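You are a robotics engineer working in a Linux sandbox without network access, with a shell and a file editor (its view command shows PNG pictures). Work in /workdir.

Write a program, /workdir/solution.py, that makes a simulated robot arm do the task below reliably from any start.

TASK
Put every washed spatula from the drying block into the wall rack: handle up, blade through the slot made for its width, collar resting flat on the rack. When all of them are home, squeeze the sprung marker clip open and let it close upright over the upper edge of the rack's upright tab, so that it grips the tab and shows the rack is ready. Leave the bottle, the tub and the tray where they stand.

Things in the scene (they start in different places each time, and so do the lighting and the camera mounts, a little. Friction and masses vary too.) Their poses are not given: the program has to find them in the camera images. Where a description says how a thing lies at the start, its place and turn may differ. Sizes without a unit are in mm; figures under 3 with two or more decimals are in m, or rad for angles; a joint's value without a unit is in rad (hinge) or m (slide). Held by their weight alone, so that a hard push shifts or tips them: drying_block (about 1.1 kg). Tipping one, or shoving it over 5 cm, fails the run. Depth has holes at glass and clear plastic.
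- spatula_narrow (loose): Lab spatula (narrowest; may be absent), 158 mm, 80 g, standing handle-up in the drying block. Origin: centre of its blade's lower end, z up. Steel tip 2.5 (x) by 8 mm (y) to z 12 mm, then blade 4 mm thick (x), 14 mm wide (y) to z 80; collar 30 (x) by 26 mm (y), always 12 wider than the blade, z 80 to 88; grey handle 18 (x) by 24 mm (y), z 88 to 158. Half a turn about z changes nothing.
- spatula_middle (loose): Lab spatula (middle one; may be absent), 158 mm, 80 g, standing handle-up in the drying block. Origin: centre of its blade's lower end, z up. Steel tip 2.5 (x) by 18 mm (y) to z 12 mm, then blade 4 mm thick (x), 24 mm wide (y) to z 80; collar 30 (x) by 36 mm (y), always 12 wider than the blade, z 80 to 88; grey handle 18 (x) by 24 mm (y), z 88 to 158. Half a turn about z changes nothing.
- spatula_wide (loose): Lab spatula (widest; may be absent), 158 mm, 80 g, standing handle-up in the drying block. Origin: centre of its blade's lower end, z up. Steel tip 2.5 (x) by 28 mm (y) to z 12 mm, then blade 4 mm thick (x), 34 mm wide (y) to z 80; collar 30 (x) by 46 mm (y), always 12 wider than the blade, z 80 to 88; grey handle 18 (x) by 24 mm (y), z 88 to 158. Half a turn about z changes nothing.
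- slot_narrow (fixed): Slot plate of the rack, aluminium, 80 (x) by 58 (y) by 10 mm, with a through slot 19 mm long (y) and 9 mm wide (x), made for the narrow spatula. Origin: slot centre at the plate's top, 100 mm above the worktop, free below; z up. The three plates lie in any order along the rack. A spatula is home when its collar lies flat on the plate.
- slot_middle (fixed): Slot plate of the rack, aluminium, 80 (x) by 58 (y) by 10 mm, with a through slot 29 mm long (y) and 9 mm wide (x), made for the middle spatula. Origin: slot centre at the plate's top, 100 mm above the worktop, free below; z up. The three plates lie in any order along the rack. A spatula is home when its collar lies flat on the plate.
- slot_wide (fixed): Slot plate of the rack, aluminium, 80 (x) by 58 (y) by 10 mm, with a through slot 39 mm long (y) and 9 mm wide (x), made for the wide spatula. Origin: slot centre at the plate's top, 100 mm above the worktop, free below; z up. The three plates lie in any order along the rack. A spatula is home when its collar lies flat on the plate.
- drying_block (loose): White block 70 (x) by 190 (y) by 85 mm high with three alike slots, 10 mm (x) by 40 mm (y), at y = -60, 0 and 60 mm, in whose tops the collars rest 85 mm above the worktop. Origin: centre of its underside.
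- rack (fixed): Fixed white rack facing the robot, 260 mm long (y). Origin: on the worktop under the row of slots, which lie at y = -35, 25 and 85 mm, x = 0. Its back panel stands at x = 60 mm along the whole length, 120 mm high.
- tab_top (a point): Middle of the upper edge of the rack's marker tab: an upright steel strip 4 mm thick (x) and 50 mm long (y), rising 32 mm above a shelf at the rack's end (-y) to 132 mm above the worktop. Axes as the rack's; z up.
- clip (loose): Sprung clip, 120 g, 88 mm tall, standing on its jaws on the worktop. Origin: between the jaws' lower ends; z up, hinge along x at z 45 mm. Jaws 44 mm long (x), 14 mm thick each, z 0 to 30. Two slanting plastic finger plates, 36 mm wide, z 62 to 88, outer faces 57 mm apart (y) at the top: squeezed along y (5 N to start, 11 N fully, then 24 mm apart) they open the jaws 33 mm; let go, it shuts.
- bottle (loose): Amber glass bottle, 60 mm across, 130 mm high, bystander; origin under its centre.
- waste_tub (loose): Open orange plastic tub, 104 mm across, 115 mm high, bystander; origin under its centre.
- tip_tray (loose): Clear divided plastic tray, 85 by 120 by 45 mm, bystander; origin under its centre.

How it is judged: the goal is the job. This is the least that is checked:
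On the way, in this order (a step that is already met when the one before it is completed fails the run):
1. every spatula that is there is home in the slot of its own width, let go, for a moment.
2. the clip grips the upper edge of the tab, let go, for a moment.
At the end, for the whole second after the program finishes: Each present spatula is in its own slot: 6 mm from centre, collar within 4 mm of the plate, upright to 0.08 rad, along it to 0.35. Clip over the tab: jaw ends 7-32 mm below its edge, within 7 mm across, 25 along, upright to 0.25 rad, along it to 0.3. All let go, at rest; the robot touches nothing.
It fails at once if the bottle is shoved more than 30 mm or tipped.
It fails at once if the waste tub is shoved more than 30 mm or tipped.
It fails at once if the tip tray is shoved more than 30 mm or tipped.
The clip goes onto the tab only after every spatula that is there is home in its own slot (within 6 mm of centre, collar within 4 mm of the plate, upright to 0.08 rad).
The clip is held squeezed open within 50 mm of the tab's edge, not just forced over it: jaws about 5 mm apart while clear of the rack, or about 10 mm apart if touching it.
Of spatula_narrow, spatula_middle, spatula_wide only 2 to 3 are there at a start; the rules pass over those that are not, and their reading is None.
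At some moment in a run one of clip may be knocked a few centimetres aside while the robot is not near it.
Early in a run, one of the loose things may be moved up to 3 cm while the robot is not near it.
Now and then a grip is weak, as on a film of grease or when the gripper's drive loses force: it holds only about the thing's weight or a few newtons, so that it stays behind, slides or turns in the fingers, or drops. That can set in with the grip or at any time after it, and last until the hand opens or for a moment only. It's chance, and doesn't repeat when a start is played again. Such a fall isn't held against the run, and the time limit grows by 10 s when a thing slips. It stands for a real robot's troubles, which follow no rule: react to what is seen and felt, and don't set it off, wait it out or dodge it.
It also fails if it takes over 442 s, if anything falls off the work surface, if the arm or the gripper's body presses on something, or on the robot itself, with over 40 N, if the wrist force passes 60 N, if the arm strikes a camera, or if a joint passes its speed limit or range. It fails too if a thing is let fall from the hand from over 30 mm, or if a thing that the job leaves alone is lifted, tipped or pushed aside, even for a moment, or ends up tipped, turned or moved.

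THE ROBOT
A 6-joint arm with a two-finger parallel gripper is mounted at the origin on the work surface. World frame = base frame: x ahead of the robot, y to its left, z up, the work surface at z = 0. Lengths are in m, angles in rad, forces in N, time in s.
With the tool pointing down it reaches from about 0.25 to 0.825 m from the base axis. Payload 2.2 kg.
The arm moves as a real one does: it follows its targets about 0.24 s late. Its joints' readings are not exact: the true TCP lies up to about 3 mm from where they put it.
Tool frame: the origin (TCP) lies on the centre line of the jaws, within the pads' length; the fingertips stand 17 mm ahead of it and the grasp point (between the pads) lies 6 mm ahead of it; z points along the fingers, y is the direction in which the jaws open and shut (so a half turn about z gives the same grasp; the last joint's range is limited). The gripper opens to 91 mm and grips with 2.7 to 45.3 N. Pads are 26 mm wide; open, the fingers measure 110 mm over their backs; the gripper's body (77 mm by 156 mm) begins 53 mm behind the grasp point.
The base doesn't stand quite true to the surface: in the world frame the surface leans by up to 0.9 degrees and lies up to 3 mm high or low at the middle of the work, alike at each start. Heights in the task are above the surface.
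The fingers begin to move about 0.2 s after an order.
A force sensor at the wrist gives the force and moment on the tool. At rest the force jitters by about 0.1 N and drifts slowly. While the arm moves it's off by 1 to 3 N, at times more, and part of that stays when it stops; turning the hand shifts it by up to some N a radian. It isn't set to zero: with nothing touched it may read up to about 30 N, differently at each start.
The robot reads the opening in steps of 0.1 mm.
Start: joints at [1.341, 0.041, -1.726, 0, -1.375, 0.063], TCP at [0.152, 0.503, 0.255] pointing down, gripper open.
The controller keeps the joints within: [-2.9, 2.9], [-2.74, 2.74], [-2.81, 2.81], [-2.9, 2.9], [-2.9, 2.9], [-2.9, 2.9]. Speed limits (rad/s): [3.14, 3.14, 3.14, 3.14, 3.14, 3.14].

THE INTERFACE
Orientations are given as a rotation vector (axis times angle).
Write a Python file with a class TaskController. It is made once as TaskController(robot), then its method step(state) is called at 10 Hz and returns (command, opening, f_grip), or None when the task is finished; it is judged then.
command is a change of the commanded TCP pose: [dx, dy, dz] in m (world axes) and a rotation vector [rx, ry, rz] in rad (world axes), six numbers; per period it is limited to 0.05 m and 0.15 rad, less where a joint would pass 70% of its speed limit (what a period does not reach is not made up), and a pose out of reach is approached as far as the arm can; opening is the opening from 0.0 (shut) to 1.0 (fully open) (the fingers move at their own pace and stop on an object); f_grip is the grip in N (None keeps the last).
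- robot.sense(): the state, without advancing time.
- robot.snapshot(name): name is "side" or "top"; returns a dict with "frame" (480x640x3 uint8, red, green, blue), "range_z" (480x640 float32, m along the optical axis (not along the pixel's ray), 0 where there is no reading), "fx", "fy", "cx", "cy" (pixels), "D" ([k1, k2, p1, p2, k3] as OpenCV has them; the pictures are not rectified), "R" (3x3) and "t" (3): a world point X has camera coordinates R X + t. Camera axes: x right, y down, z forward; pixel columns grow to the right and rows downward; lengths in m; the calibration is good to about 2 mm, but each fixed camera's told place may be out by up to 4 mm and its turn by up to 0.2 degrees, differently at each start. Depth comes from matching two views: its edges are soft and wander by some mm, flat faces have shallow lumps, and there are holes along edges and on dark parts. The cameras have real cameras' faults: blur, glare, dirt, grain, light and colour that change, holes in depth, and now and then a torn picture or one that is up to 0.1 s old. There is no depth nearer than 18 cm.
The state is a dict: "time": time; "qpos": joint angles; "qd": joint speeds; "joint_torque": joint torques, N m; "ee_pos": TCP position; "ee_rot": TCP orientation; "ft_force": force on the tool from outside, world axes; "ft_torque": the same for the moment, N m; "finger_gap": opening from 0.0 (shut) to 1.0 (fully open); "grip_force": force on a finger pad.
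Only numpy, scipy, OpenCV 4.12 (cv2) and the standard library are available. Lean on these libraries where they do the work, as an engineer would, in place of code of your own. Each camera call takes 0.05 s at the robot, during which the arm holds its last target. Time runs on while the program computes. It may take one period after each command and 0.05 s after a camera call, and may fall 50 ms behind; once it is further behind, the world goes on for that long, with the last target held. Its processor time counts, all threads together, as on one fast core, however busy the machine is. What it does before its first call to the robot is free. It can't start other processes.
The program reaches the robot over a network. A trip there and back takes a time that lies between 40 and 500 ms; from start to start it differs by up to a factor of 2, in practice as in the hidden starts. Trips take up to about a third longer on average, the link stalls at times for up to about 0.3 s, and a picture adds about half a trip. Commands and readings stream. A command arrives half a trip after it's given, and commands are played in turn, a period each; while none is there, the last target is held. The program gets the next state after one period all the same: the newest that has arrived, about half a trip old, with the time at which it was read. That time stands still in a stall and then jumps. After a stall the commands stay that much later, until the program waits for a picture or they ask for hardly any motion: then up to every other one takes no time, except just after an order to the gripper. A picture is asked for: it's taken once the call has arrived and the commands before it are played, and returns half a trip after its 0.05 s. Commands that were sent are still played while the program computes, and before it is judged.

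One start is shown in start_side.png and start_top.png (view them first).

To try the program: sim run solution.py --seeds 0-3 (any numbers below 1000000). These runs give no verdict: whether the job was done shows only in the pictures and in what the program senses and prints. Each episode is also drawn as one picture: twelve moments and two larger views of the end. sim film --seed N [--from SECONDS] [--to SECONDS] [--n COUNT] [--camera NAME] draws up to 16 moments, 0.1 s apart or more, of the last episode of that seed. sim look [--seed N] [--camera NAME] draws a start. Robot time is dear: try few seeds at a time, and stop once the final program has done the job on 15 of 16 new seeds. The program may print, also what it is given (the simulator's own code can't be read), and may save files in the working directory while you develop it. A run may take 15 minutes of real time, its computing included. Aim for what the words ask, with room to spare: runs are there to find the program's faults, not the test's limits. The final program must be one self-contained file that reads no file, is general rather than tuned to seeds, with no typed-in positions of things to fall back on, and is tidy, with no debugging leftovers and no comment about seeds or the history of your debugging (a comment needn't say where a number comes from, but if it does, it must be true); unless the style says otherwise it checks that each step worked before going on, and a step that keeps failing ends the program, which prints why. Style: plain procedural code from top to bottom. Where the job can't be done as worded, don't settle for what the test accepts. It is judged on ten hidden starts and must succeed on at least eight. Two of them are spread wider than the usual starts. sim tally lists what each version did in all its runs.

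View /workdir/start_side.png

View /workdir/start_top.png

```bash
cd /workdir; ls -la; sim --help; sim run --help; sim look --help; sim film --help; nproc; python3 -c "import matplotlib; print(matplotlib.__version__)"; python3 --version
```

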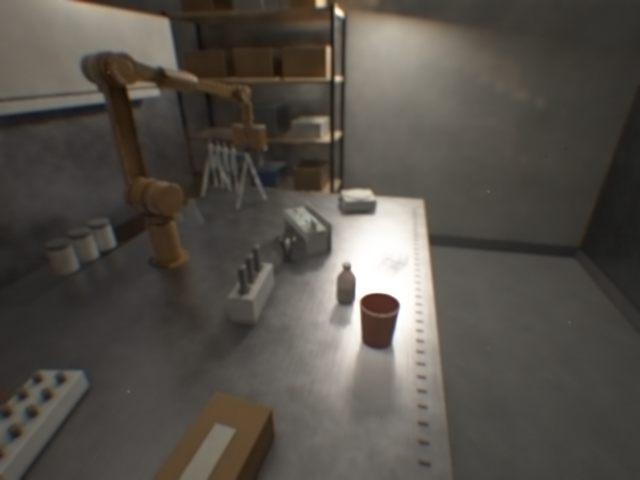

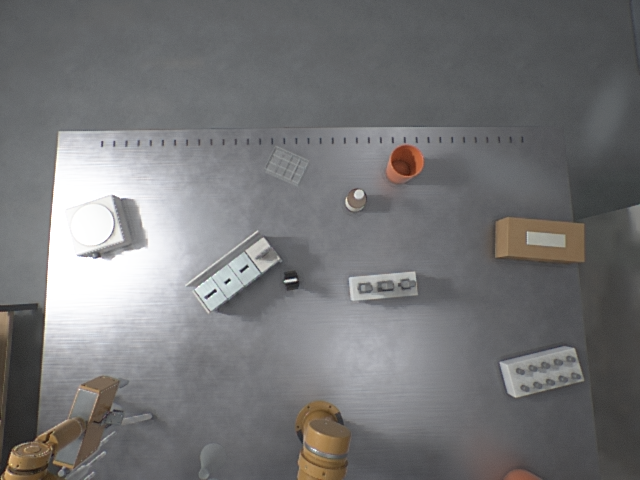

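```text
total 636
drwxr-xr-x  3 agent agent   4096 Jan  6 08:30 .
drwxr-xr-x 23 root  root    4096 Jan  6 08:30 ..
drwxr-xr-x  2 agent agent   4096 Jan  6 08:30 pics
-rw-r--r--  1 agent agent 269584 Jan  1  1970 start_side.png
-rw-r--r--  1 agent agent 365233 Jan  1  1970 start_top.png
usage: sim [-h] {run,look,film,tally} ...

positional arguments:
  {run,look,film,tally}

options:
  -h, --help            show this help message and exit
usage: sim run [-h] [--seeds SEEDS] [--film] program

positional arguments:
  program

options:
  -h, --help     show this help message and exit
  --seeds SEEDS
  --film
usage: sim look [-h] [--seed SEED] [--camera CAMERA]

options:
  -h, --help       show this help message and exit
  --seed SEED
  --camera CAMERA
usage: sim film [-h] [--seed SEED] [--from START] [--to STOP] [--n N]
                [--camera CAMERA]

options:
  -h, --help       show this help message and exit
  --seed SEED
  --from START
  --to STOP
  --n N
  --camera CAMERA
4
Python 3.13.15
Traceback (most recent call last):
  File "<string>", line 1, in <module>
    import matplotlib; print(matplotlib.__version__)
    ^^^^^^^^^^^^^^^^^
ModuleNotFoundError: No module named 'matplotlib'
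```

```bash
cd /workdir; mkdir -p data; cat > cap.py <<'E'
import numpy as np, pickle, time, os
class TaskController:
    def __init__(s, robot):
        s.r=robot
    def step(s, st):
        out={'st':st,'top':[],'side':[]}
        for i in range(6):
            out['top'].append(s.r.snapshot('top'))
        for i in range(4):
            out['side'].append(s.r.snapshot('side'))
        print(st); print(s.r.sense()['time'])
        for n in ('top','side'):
            print({k:v for k,v in out[n][0].items() if k not in('frame','range_z')})
        k=len(os.listdir('/workdir/data'))
        pickle.dump(out,open('/workdir/data/c%d_%d.pkl'%(k,time.time_ns()%100000),'wb'))
        return None
E
time sim run cap.py --seeds 0-1; ls data pics; sim tally
```

```text
seed 0: ran (7.45 s)
  peaks (forces smoothed over 0.04 s; joint_speed as a share of its limit): {'wrist_N': 0.02, 'joint_speed': 0.0}
  printed:
    {'time': 0.0, 'qpos': array([ 1.34060350e+00,  4.16186138e-02, -1.72705823e+00,  1.34215683e-04,
           -1.37460295e+00,  6.25949109e-02]), 'qd': array([ 0.00081925, -0.00039706, -0.00101454, -0.00147495, -0.00203477,
            0.00013891]), 'joint_torque': array([-6.27136884e-02, -1.95387216e+01,  1.28133321e+01, -4.63504905e-01,
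            7.73805139e-03,  1.63516687e-03]), 'ee_pos': array([0.1514013 , 0.50228955, 0.25464473]), 'ee_rot': array([ 2.52095560e+00,  1.87301180e+00, -2.15698016e-03]), 'ft_force': array([  3.3361899 ,   6.47186807, -10.84418768]), 'ft_torque': array([ 0.16184732, -0.2021684 , -0.06998017]), 'grip_force': 0.0, 'finger_gap': 1.0006241787122208}
    5.9833
    {'fx': 391.31, 'fy': 390.74, 'cx': 316.67, 'cy': 237.13, 'D': array([-0.05383,  0.0624 ,  0.00013,  0.00065, -0.02057]), 'R': array([[-0.00586131, -0.99994733,  0.00842491],
           [-0.98717752,  0.00444208, -0.15956446],
           [ 0.15951863, -0.00925214, -0.98715156]]), 't': array([0.00670609, 0.59189424, 1.1472795 ])}
    {'fx': 349.69333333333327, 'fy': 349.48, 'cx': 320.84666666666664, 'cy': 244.40666666666667, 'D': array([0., 0., 0., 0., 0.]), 'R': array([[ 0.97532576,  0.22073138,  0.00416162],
           [ 0.10606063, -0.45194135, -0.88572014],
           [-0.19362543,  0.86430705, -0.46420095]]), 't': array([-0.5739897 ,  0.03073201,  1.29361752])}
seed 1: ran (8.69 s)
  peaks (forces smoothed over 0.04 s; joint_speed as a share of its limit): {'wrist_N': 0.02, 'joint_speed': 0.0}
  printed:
    {'time': 0.0, 'qpos': array([ 1.34060584e+00,  4.16207501e-02, -1.72706148e+00,  1.31895403e-04,
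           -1.37460230e+00,  6.26010766e-02]), 'qd': array([-0.00027894,  0.0003771 , -0.00078032, -0.00088009,  0.00102117,
            0.00152458]), 'joint_torque': array([-6.18085389e-02, -1.95441950e+01,  1.28153979e+01, -4.62885032e-01,
            1.23504919e-02,  3.85253566e-03]), 'ee_pos': array([0.15140052, 0.50228875, 0.25464206]), 'ee_rot': array([ 2.52095491e+00,  1.87300468e+00, -2.16033552e-03]), 'ft_force': array([ 0.980265  , -6.1272475 , -2.79517178]), 'ft_torque': array([-0.06144663,  0.02644684, -0.06708129]), 'grip_force': 0.0, 'finger_gap': 1.0006241787122208}
    7.1667
    {'fx': 391.31, 'fy': 390.74, 'cx': 316.67, 'cy': 237.13, 'D': array([-0.05383,  0.0624 ,  0.00013,  0.00065, -0.02057]), 'R': array([[-0.01996148, -0.99979418,  0.00362579],
           [-0.98561279,  0.0190693 , -0.16793987],
           [ 0.16783616, -0.00692595, -0.98579057]]), 't': array([0.02783256, 0.59024016, 1.16714781])}
    {'fx': 349.69333333333327, 'fy': 349.48, 'cx': 320.84666666666664, 'cy': 244.40666666666667, 'D': array([0., 0., 0., 0., 0.]), 'R': array([[ 0.97829091,  0.20500249, -0.03034604],
           [ 0.07153663, -0.47149055, -0.87896483],
           [-0.19449785,  0.85771245, -0.4759201 ]]), 't': array([-0.57217722,  0.05453669,  1.28933591])}
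2 run
data:
c0_1487.pkl
c1_35952.pkl

pics:
version 1, cap.py: 2 runs, on seeds 0-1; peak wrist force 0 N, highest fall 0 mm, largest shift of a thing to be left alone 0 mm
The program as it stands hasn't run.

real	0m12.597s
user	0m0.040s
sys	0m0.009s
```

```bash
cd /workdir; cat > v.py <<'E'
import pickle,glob,numpy as np,cv2,sys
for k,f in enumerate(sorted(glob.glob('data/c*.pkl'))):
    d=pickle.load(open(f,'rb'))
    rows=[]
    for n,roi in (('top',(160,170,460,350)),('side',(190,180,390,340))):
        fr=np.mean([s['frame'] for s in d[n]],0).astype(np.uint8)[...,::-1]
        x0,y0,x1,y1=roi
        s=d[n][0]; z=s['range_z']
        u,v=np.meshgrid(np.arange(640),np.arange(480))
        K=np.array([[s['fx'],0,s['cx']],[0,s['fy'],s['cy']],[0,0,1]])
        xy=cv2.undistortPoints(np.stack([u,v],-1).reshape(-1,1,2).astype(float),K,s['D']).reshape(480,640,2)
        def H(z):
            P=(np.dstack([xy*z[...,None],z])-s['t'])@s['R']
            h=cv2.applyColorMap(np.clip((P[...,2]+.02)/.2*255,0,255).astype(np.uint8),cv2.COLORMAP_TURBO); h[z==0]=0
            return h
        Z=np.array([a['range_z'] for a in d[n]]); zm=Z.sum(0)/np.maximum((Z>0).sum(0),1)
        print(n,'temporal std',np.median(Z.std(0)[y0:y1,x0:x1]))
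        ims=[s['frame'][...,::-1],fr,H(z),H(zm)]
        ims=[cv2.resize(i[y0:y1,x0:x1],None,fx=3 if n=='top' else 4,fy=3 if n=='top' else 4,interpolation=cv2.INTER_CUBIC) for i in ims]
        cv2.imwrite(f'pics/v{k}{n}.png',np.vstack([np.hstack(ims[:2]),np.hstack(ims[2:])]))
E
python3 v.py
```

View /workdir/pics/v0top.png

View /workdir/pics/v0side.png

View /workdir/pics/v1top.png

```text
top temporal std 0.002865436
side temporal std 0.0032646703
top temporal std 0.0029547089
side temporal std 0.0029557454
```

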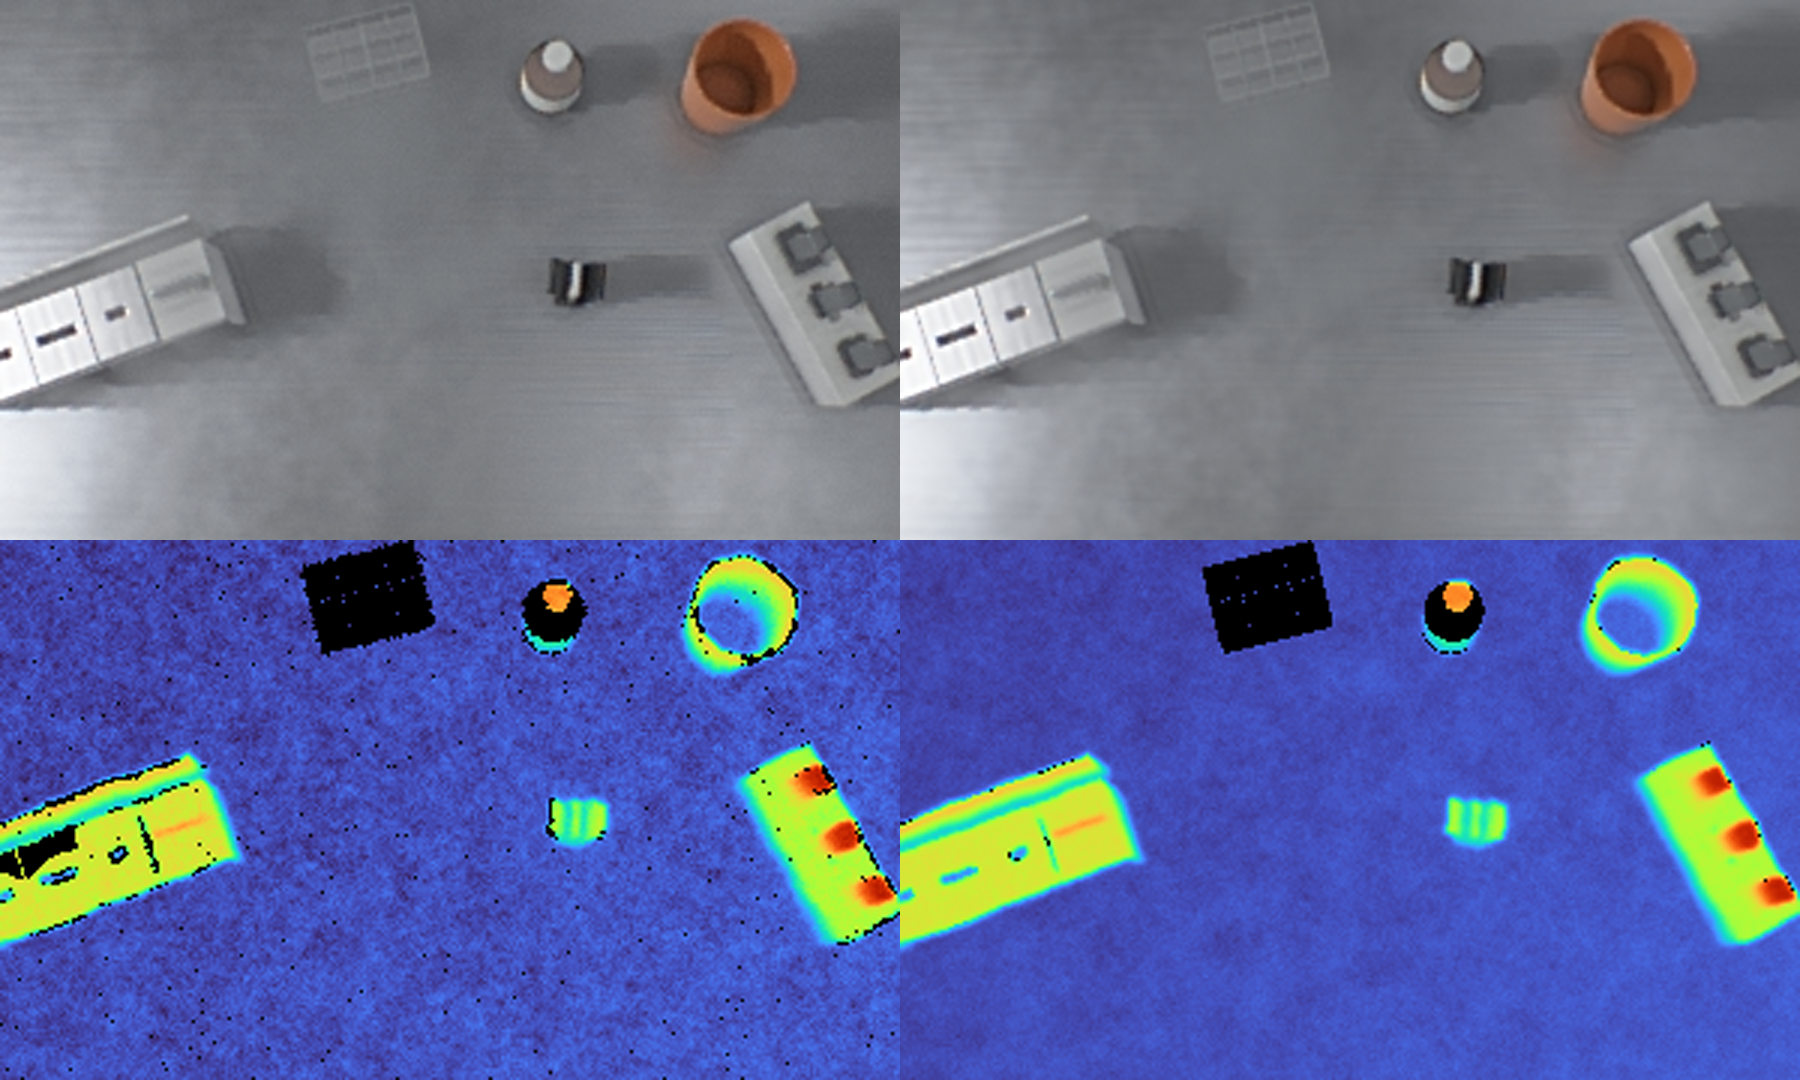

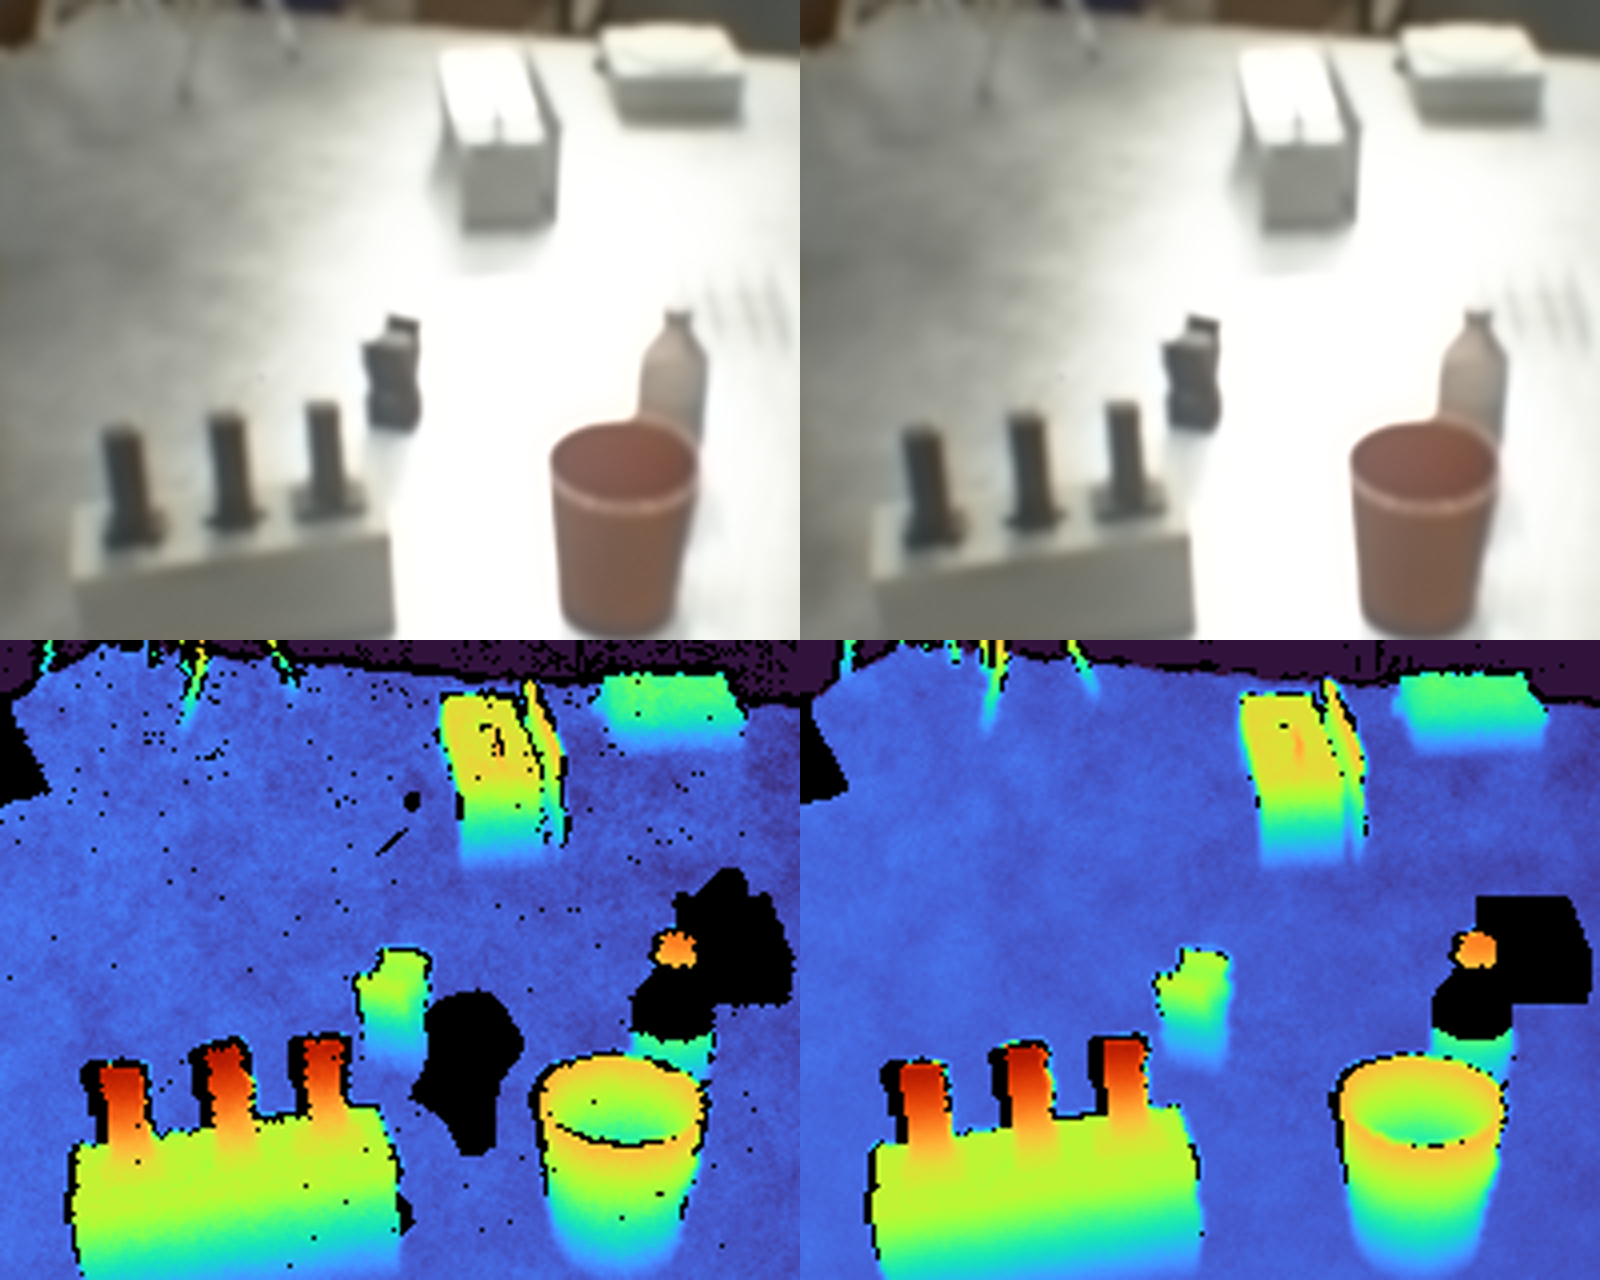

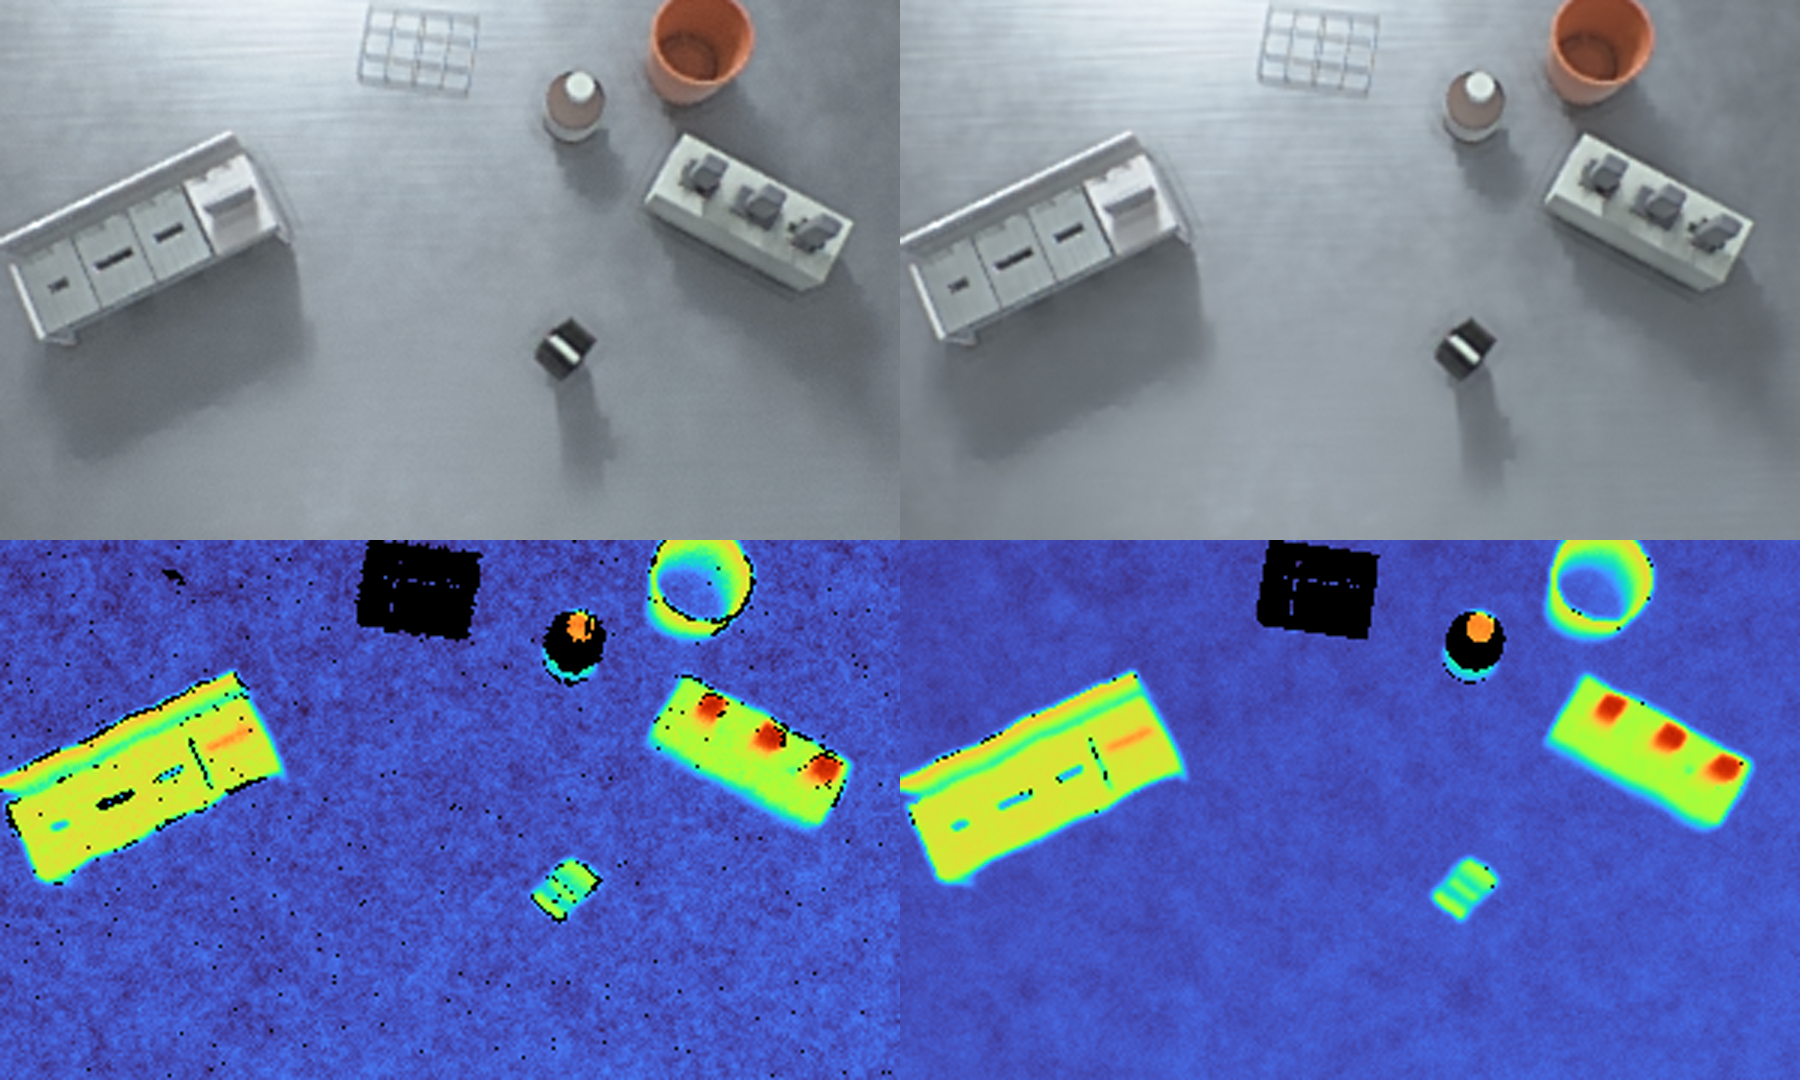

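```bash
cd /workdir; sed -i 's/range(4)/range(2)/; s/range(6)/range(7)/; /print/d; /for n in/d' cap.py; for s in 2 3 4 5 6 7 8 9; do sim run cap.py --seeds $s | head -1; done; cat > v2.py <<'E'
import pickle,glob,numpy as np,cv2,sys
ims=[]
for k,f in enumerate(sorted(glob.glob('data/c*.pkl'))):
    d=pickle.load(open(f,'rb'))
    fr=np.median([s['frame'] for s in d['top']],0).astype(np.uint8)[...,::-1]
    ims.append(cv2.resize(fr[130:380,120:520],None,fx=1.5,fy=1.5,interpolation=cv2.INTER_CUBIC))
ims=ims[1:]
cv2.imwrite('pics/all.png',np.vstack([np.hstack(ims[i:i+3]) for i in (0,3,6)]))
E
python3 v2.py
```

View /workdir/pics/all.png

```text
seed 2: ran (7.4 s)
seed 3: ran (7.67 s)
seed 4: ran (5.97 s)
seed 5: ran (8.77 s)
seed 6: ran (6.71 s)
seed 7: ran (6.7 s)
seed 8: ran (6.82 s)
seed 9: ran (5.68 s)
```

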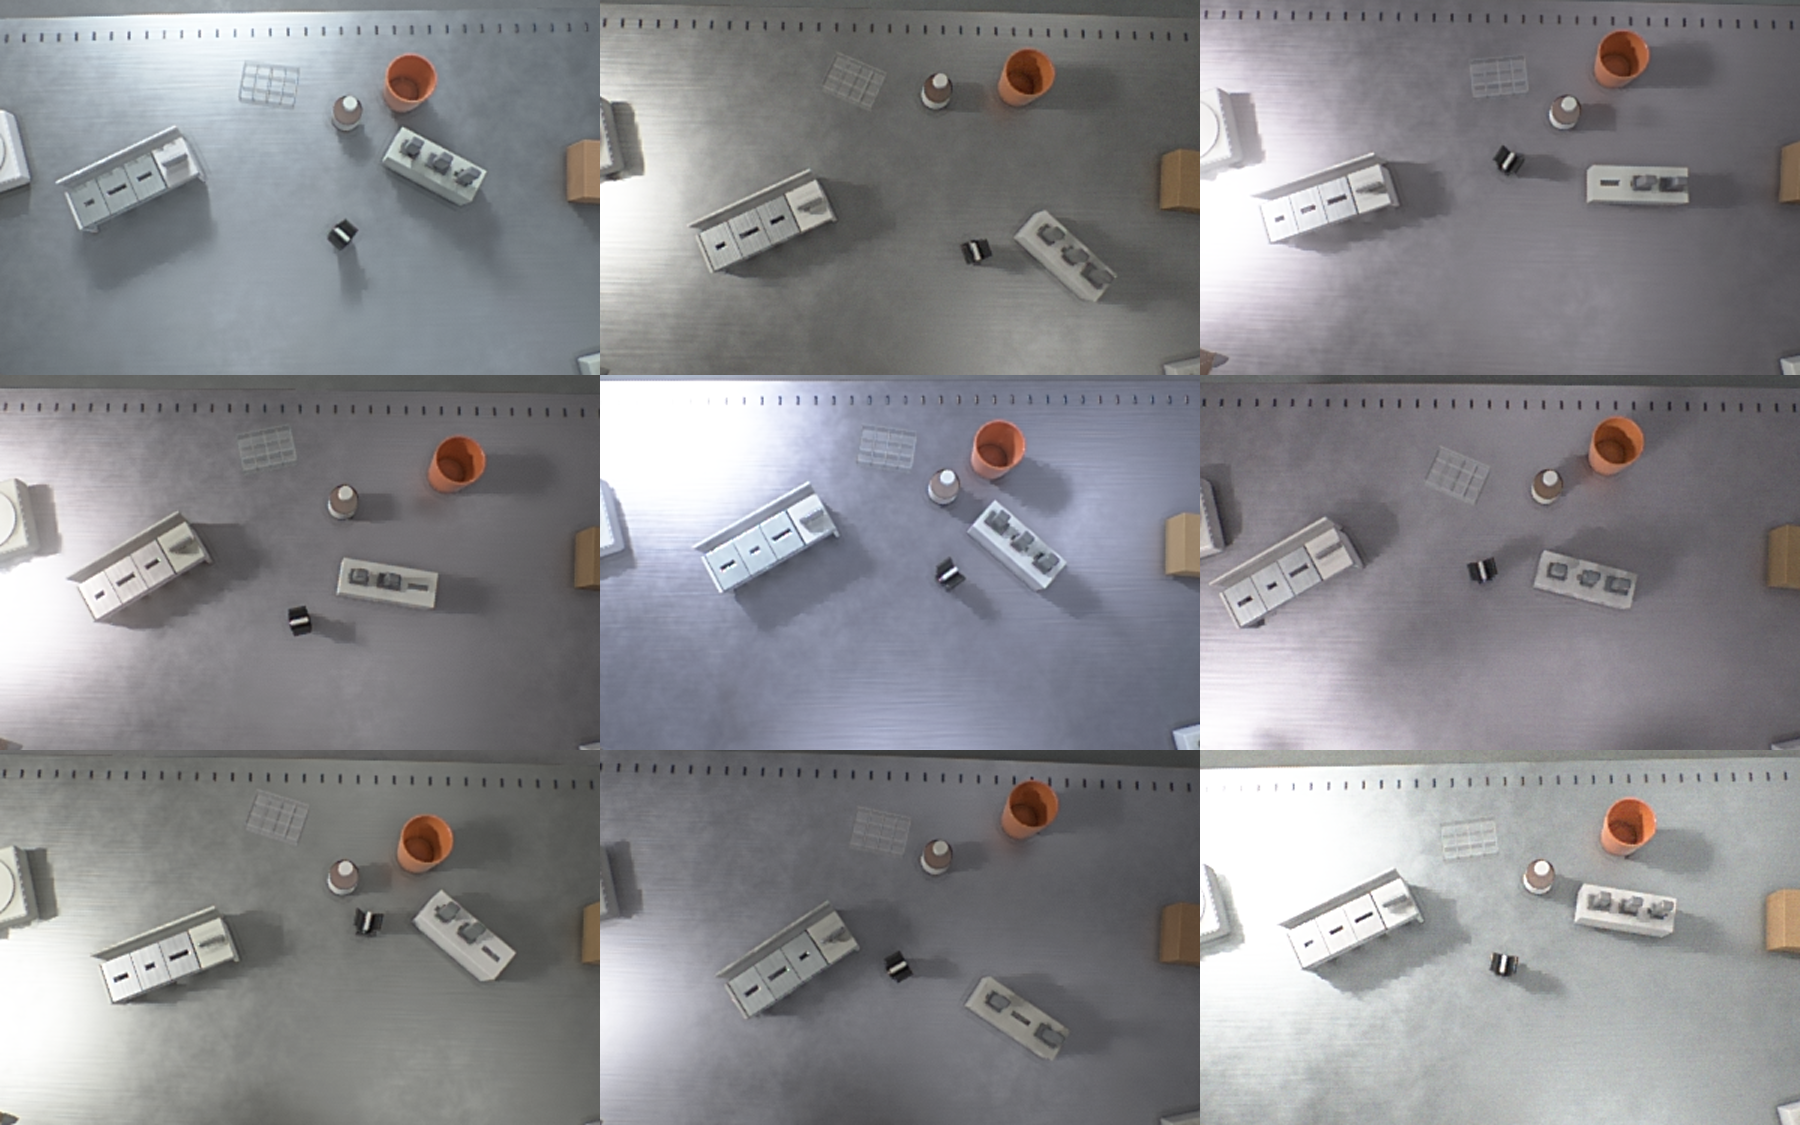

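```bash
cd /workdir; cat > p1.py <<'E'
import pickle,glob,numpy as np,cv2,sys,warnings
from scipy import ndimage
warnings.simplefilter('ignore')
def load(f):
    d=pickle.load(open(f,'rb')); S=d['top']; s=S[0]
    K=np.array([[s['fx'],0,s['cx']],[0,s['fy'],s['cy']],[0,0,1]])
    Z=np.array([a['range_z'] for a in S]); Z[Z==0]=np.nan; z=np.nanmedian(Z,0)
    fr=np.median([a['frame'] for a in S],0).astype(np.float32)
    u,v=np.meshgrid(np.arange(640),np.arange(480))
    xy=cv2.undistortPoints(np.stack([u,v],-1).reshape(-1,1,2).astype(float),K,s['D']).reshape(480,640,2)
    P=(np.dstack([xy*z[...,None],z])-s['t'])@s['R']
    m=(P[...,0]>.2)&(P[...,0]<.8)&(abs(P[...,1])<.5)&(abs(P[...,2])<.025)
    Q=P[m]
    for i in range(3):
        c=np.linalg.lstsq(np.c_[Q[:,:2]-[.5,0],np.ones(len(Q))],Q[:,2],rcond=None)[0]
        r=Q[:,2]-np.c_[Q[:,:2]-[.5,0],np.ones(len(Q))]@c; Q=Q[abs(r)<2.5*r.std()]
    H=P[...,2]-(P[...,:2]-[.5,0])@c[:2]-c[2]
    return dict(s=s,K=K,fr=fr,P=P,H=H,c=c)
def rect(V,img,x,y,yaw,z,hx,hy,res):
    a,b=np.meshgrid(np.arange(hx,-hx,-res),np.arange(hy,-hy,-res),indexing='ij')
    X=x+a*np.cos(yaw)-b*np.sin(yaw);Y=y+a*np.sin(yaw)+b*np.cos(yaw)
    c=V['c'];W=np.stack([X,Y,z+(X-.5)*c[0]+Y*c[1]+c[2]],-1)
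    uv=cv2.projectPoints(W.reshape(-1,3),cv2.Rodrigues(V['s']['R'])[0],V['s']['t'],V['K'],V['s']['D'])[0].reshape(*a.shape,2).astype(np.float32)
    return cv2.remap(img,uv,None,cv2.INTER_CUBIC)
if __name__=='__main__':
  rows=[]
  for f in sorted(glob.glob('data/c*.pkl')):
    V=load(f);P,H=V['P'],V['H'];print(f,V['c'].round(4),(-V['s']['R'].T@V['s']['t']).round(3))
    m=(H>.045)&(H<.2)&(P[...,0]>.2)&(P[...,0]<.85)&(abs(P[...,1])<.6)
    L,n=ndimage.label(m); o={}
    for i in range(1,n+1):
        k=L==i
        if k.sum()<40: continue
        (cx,cy),(w,h),a=cv2.minAreaRect(P[k][:,:2].astype(np.float32))
        a=np.radians(a)
        if w>h: w,h,a=h,w,a+np.pi/2
        a=(a+np.pi/2)%np.pi-np.pi/2
        print('  ',k.sum(),np.round([cx,cy,w,h,a,np.median(H[k]),H[k].max()],3))
        if h>.25: o['r']=(cx,cy,a)
        elif .17<h<.22 and w<.1: o['b']=(cx,cy,a)
        elif .03<w and h<.075 and H[k].max()<.1: o['c']=(cx,cy,a)
    rows.append(np.hstack([rect(V,V['fr'],*o['r'],.1,.06,.14,.0004),rect(V,V['fr'],*o['b'],.09,.06,.12,.0004),rect(V,V['fr'],*o['c'],.07,.06,.06,.0004)])[...,::-1])
  cv2.imwrite('pics/r0.png',np.vstack(rows[:5]));cv2.imwrite('pics/r1.png',np.vstack(rows[5:]))
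E
python3 p1.py
```

View /workdir/pics/r0.png

View /workdir/pics/r1.png

```text
data/c0_1487.pkl [-0.0053 -0.0052 -0.0028] [0.401 0.015 1.227]
   686 [ 0.726 -0.276  0.107  0.128  1.274  0.084  0.109]
   80 [ 0.737 -0.082  0.027  0.053  1.437  0.13   0.135]
   483 [ 0.566 -0.587  0.026  0.128  1.555  0.077  0.087]
   95 [ 0.596  0.591  0.016  0.056 -1.542  0.056  0.063]
   1727 [ 0.486 -0.348  0.084  0.195 -1.111  0.086  0.165]
   3422 [0.483 0.391 0.124 0.282 0.374 0.099 0.127]
   242 [ 0.511 -0.101  0.041  0.058 -0.069  0.065  0.087]
data/c1_35952.pkl [-0.0061 -0.0025 -0.0021] [0.386 0.025 1.25 ]
   626 [ 0.757 -0.229  0.108  0.121  1.434  0.083  0.109]
   73 [ 0.698 -0.096  0.025  0.042  1.126  0.128  0.134]
   3263 [0.562 0.362 0.128 0.279 0.43  0.098 0.128]
   1646 [ 0.576 -0.274  0.086  0.201 -0.534  0.085  0.165]
   529 [ 0.562 -0.586  0.031  0.127  1.526  0.078  0.084]
   57 [0.582 0.594 0.011 0.043 1.552 0.055 0.061]
   216 [ 0.439 -0.076  0.039  0.06   0.773  0.065  0.085]
data/c2_90432.pkl [-0.0026 -0.0063  0.0025] [0.396 0.043 1.252]
   659 [ 0.783 -0.276  0.107  0.133  1.102  0.082  0.109]
   75 [ 0.756 -0.084  0.026  0.049  1.179  0.128  0.132]
   119 [ 0.599  0.591  0.019  0.064 -1.549  0.057  0.062]
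   463 [ 0.569 -0.587  0.028  0.124  1.556  0.077  0.083]
   591 [0.509 0.297 0.025 0.272 0.453 0.089 0.114]
   2514 [0.455 0.268 0.093 0.272 0.456 0.099 0.125]
   1682 [ 0.404 -0.351  0.081  0.205 -0.732  0.086  0.166]
   206 [ 0.412 -0.162  0.038  0.057  0.33   0.066  0.085]
data/c3_45225.pkl [-0.0044 -0.0085 -0.0032] [0.409 0.026 1.254]
   647 [ 0.792 -0.231  0.112  0.116  1.444  0.084  0.11 ]
   76 [ 0.683 -0.112  0.026  0.034  1.282  0.13   0.133]
   113 [ 0.601  0.593  0.015  0.073 -1.511  0.057  0.067]
   391 [ 0.562 -0.591  0.022  0.118  1.527  0.076  0.083]
   214 [ 0.575  0.007  0.038  0.06  -0.55   0.064  0.085]
   3154 [0.487 0.386 0.121 0.282 0.34  0.099 0.126]
   1575 [ 0.53  -0.266  0.077  0.204 -0.012  0.085  0.166]
data/c4_32039.pkl [-0.0059 -0.0071 -0.0022] [0.387 0.012 1.254]
   661 [ 0.755 -0.316  0.114  0.116  0.209  0.083  0.109]
   76 [ 0.672 -0.076  0.024  0.033  1.523  0.129  0.133]
   3211 [0.525 0.355 0.128 0.278 0.569 0.098 0.127]
   127 [ 0.598  0.59   0.019  0.075 -1.546  0.057  0.063]
   437 [ 0.558 -0.588  0.025  0.122  1.544  0.077  0.083]
   1540 [ 0.499 -0.168  0.079  0.2   -0.168  0.085  0.164]
   218 [ 0.421  0.013  0.038  0.06  -1.329  0.064  0.086]
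data/c5_75190.pkl [-0.0047 -0.0057 -0.003 ] [0.395 0.037 1.241]
   630 [ 0.769 -0.212  0.104  0.131  1.092  0.083  0.109]
   75 [ 0.691 -0.097  0.025  0.036  1.092  0.127  0.13 ]
   3274 [0.581 0.275 0.126 0.274 0.511 0.098 0.128]
   1621 [ 0.562 -0.248  0.085  0.197 -0.744  0.086  0.165]
   481 [ 0.561 -0.587  0.026  0.122  1.558  0.077  0.087]
   94 [ 0.593  0.592  0.017  0.057 -1.546  0.055  0.061]
   229 [ 0.503 -0.102  0.04   0.06  -1.005  0.063  0.085]
data/c6_33250.pkl [-0.0047 -0.0098 -0.0027] [0.423 0.011 1.242]
   656 [ 0.791 -0.251  0.112  0.116  0.009  0.083  0.109]
   76 [ 0.703 -0.102  0.024  0.03   1.526  0.129  0.133]
   118 [0.594 0.59  0.019 0.068 1.568 0.056 0.065]
   3445 [0.515 0.435 0.13  0.289 0.547 0.099 0.129]
   432 [ 0.562 -0.588  0.023  0.119 -1.569  0.077  0.085]
   1577 [ 0.509 -0.184  0.076  0.199 -0.245  0.086  0.165]
   236 [0.526 0.028 0.042 0.057 0.254 0.064 0.087]
data/c7_43792.pkl [-0.0029 -0.0073 -0.0039] [0.384 0.016 1.233]
   638 [ 0.74  -0.232  0.111  0.117  0.702  0.084  0.109]
   77 [ 0.665 -0.067  0.024  0.032  1.489  0.13   0.134]
   99 [ 0.59   0.592  0.016  0.058 -1.567  0.057  0.063]
   1707 [ 0.548 -0.319  0.087  0.198 -0.71   0.085  0.166]
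   455 [ 0.564 -0.591  0.023  0.122  1.531  0.077  0.085]
   3318 [0.491 0.297 0.122 0.283 0.403 0.099 0.126]
   227 [ 0.572 -0.119  0.04   0.06  -0.17   0.064  0.084]
data/c8_75052.pkl [-0.0049 -0.0061  0.001 ] [0.417 0.035 1.244]
   557 [ 0.803 -0.288  0.093  0.122 -0.032  0.081  0.11 ]
   78 [ 0.713 -0.086  0.027  0.04   1.43   0.128  0.131]
   131 [ 0.6    0.592  0.018  0.071 -1.51   0.055  0.063]
   570 [0.523 0.242 0.023 0.272 0.625 0.089 0.116]
   433 [ 0.563 -0.588  0.023  0.127  1.568  0.077  0.084]
   2519 [0.474 0.205 0.093 0.273 0.614 0.099 0.121]
   220 [ 0.474 -0.009  0.039  0.056 -0.988  0.063  0.087]
   1632 [ 0.377 -0.258  0.079  0.202 -0.581  0.085  0.167]
data/c9_34902.pkl [-0.0043 -0.0065  0.0013] [0.394 0.024 1.253]
   635 [ 0.775 -0.275  0.105  0.121  0.728  0.082  0.109]
   75 [ 0.671 -0.084  0.025  0.032  0.88   0.127  0.133]
   3221 [0.589 0.319 0.127 0.28  0.427 0.098 0.128]
   1599 [ 0.597 -0.264  0.082  0.203 -0.177  0.086  0.167]
   472 [ 0.567 -0.585  0.03   0.123  1.565  0.077  0.084]
   98 [ 0.601  0.592  0.016  0.061 -1.532  0.055  0.061]
   204 [ 0.49  -0.003  0.035  0.057 -0.214  0.063  0.086]
[ WARN:0@3.681] global loadsave.cpp:1063 imwrite_ Unsupported depth image for selected encoder is fallbacked to CV_8U.
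```

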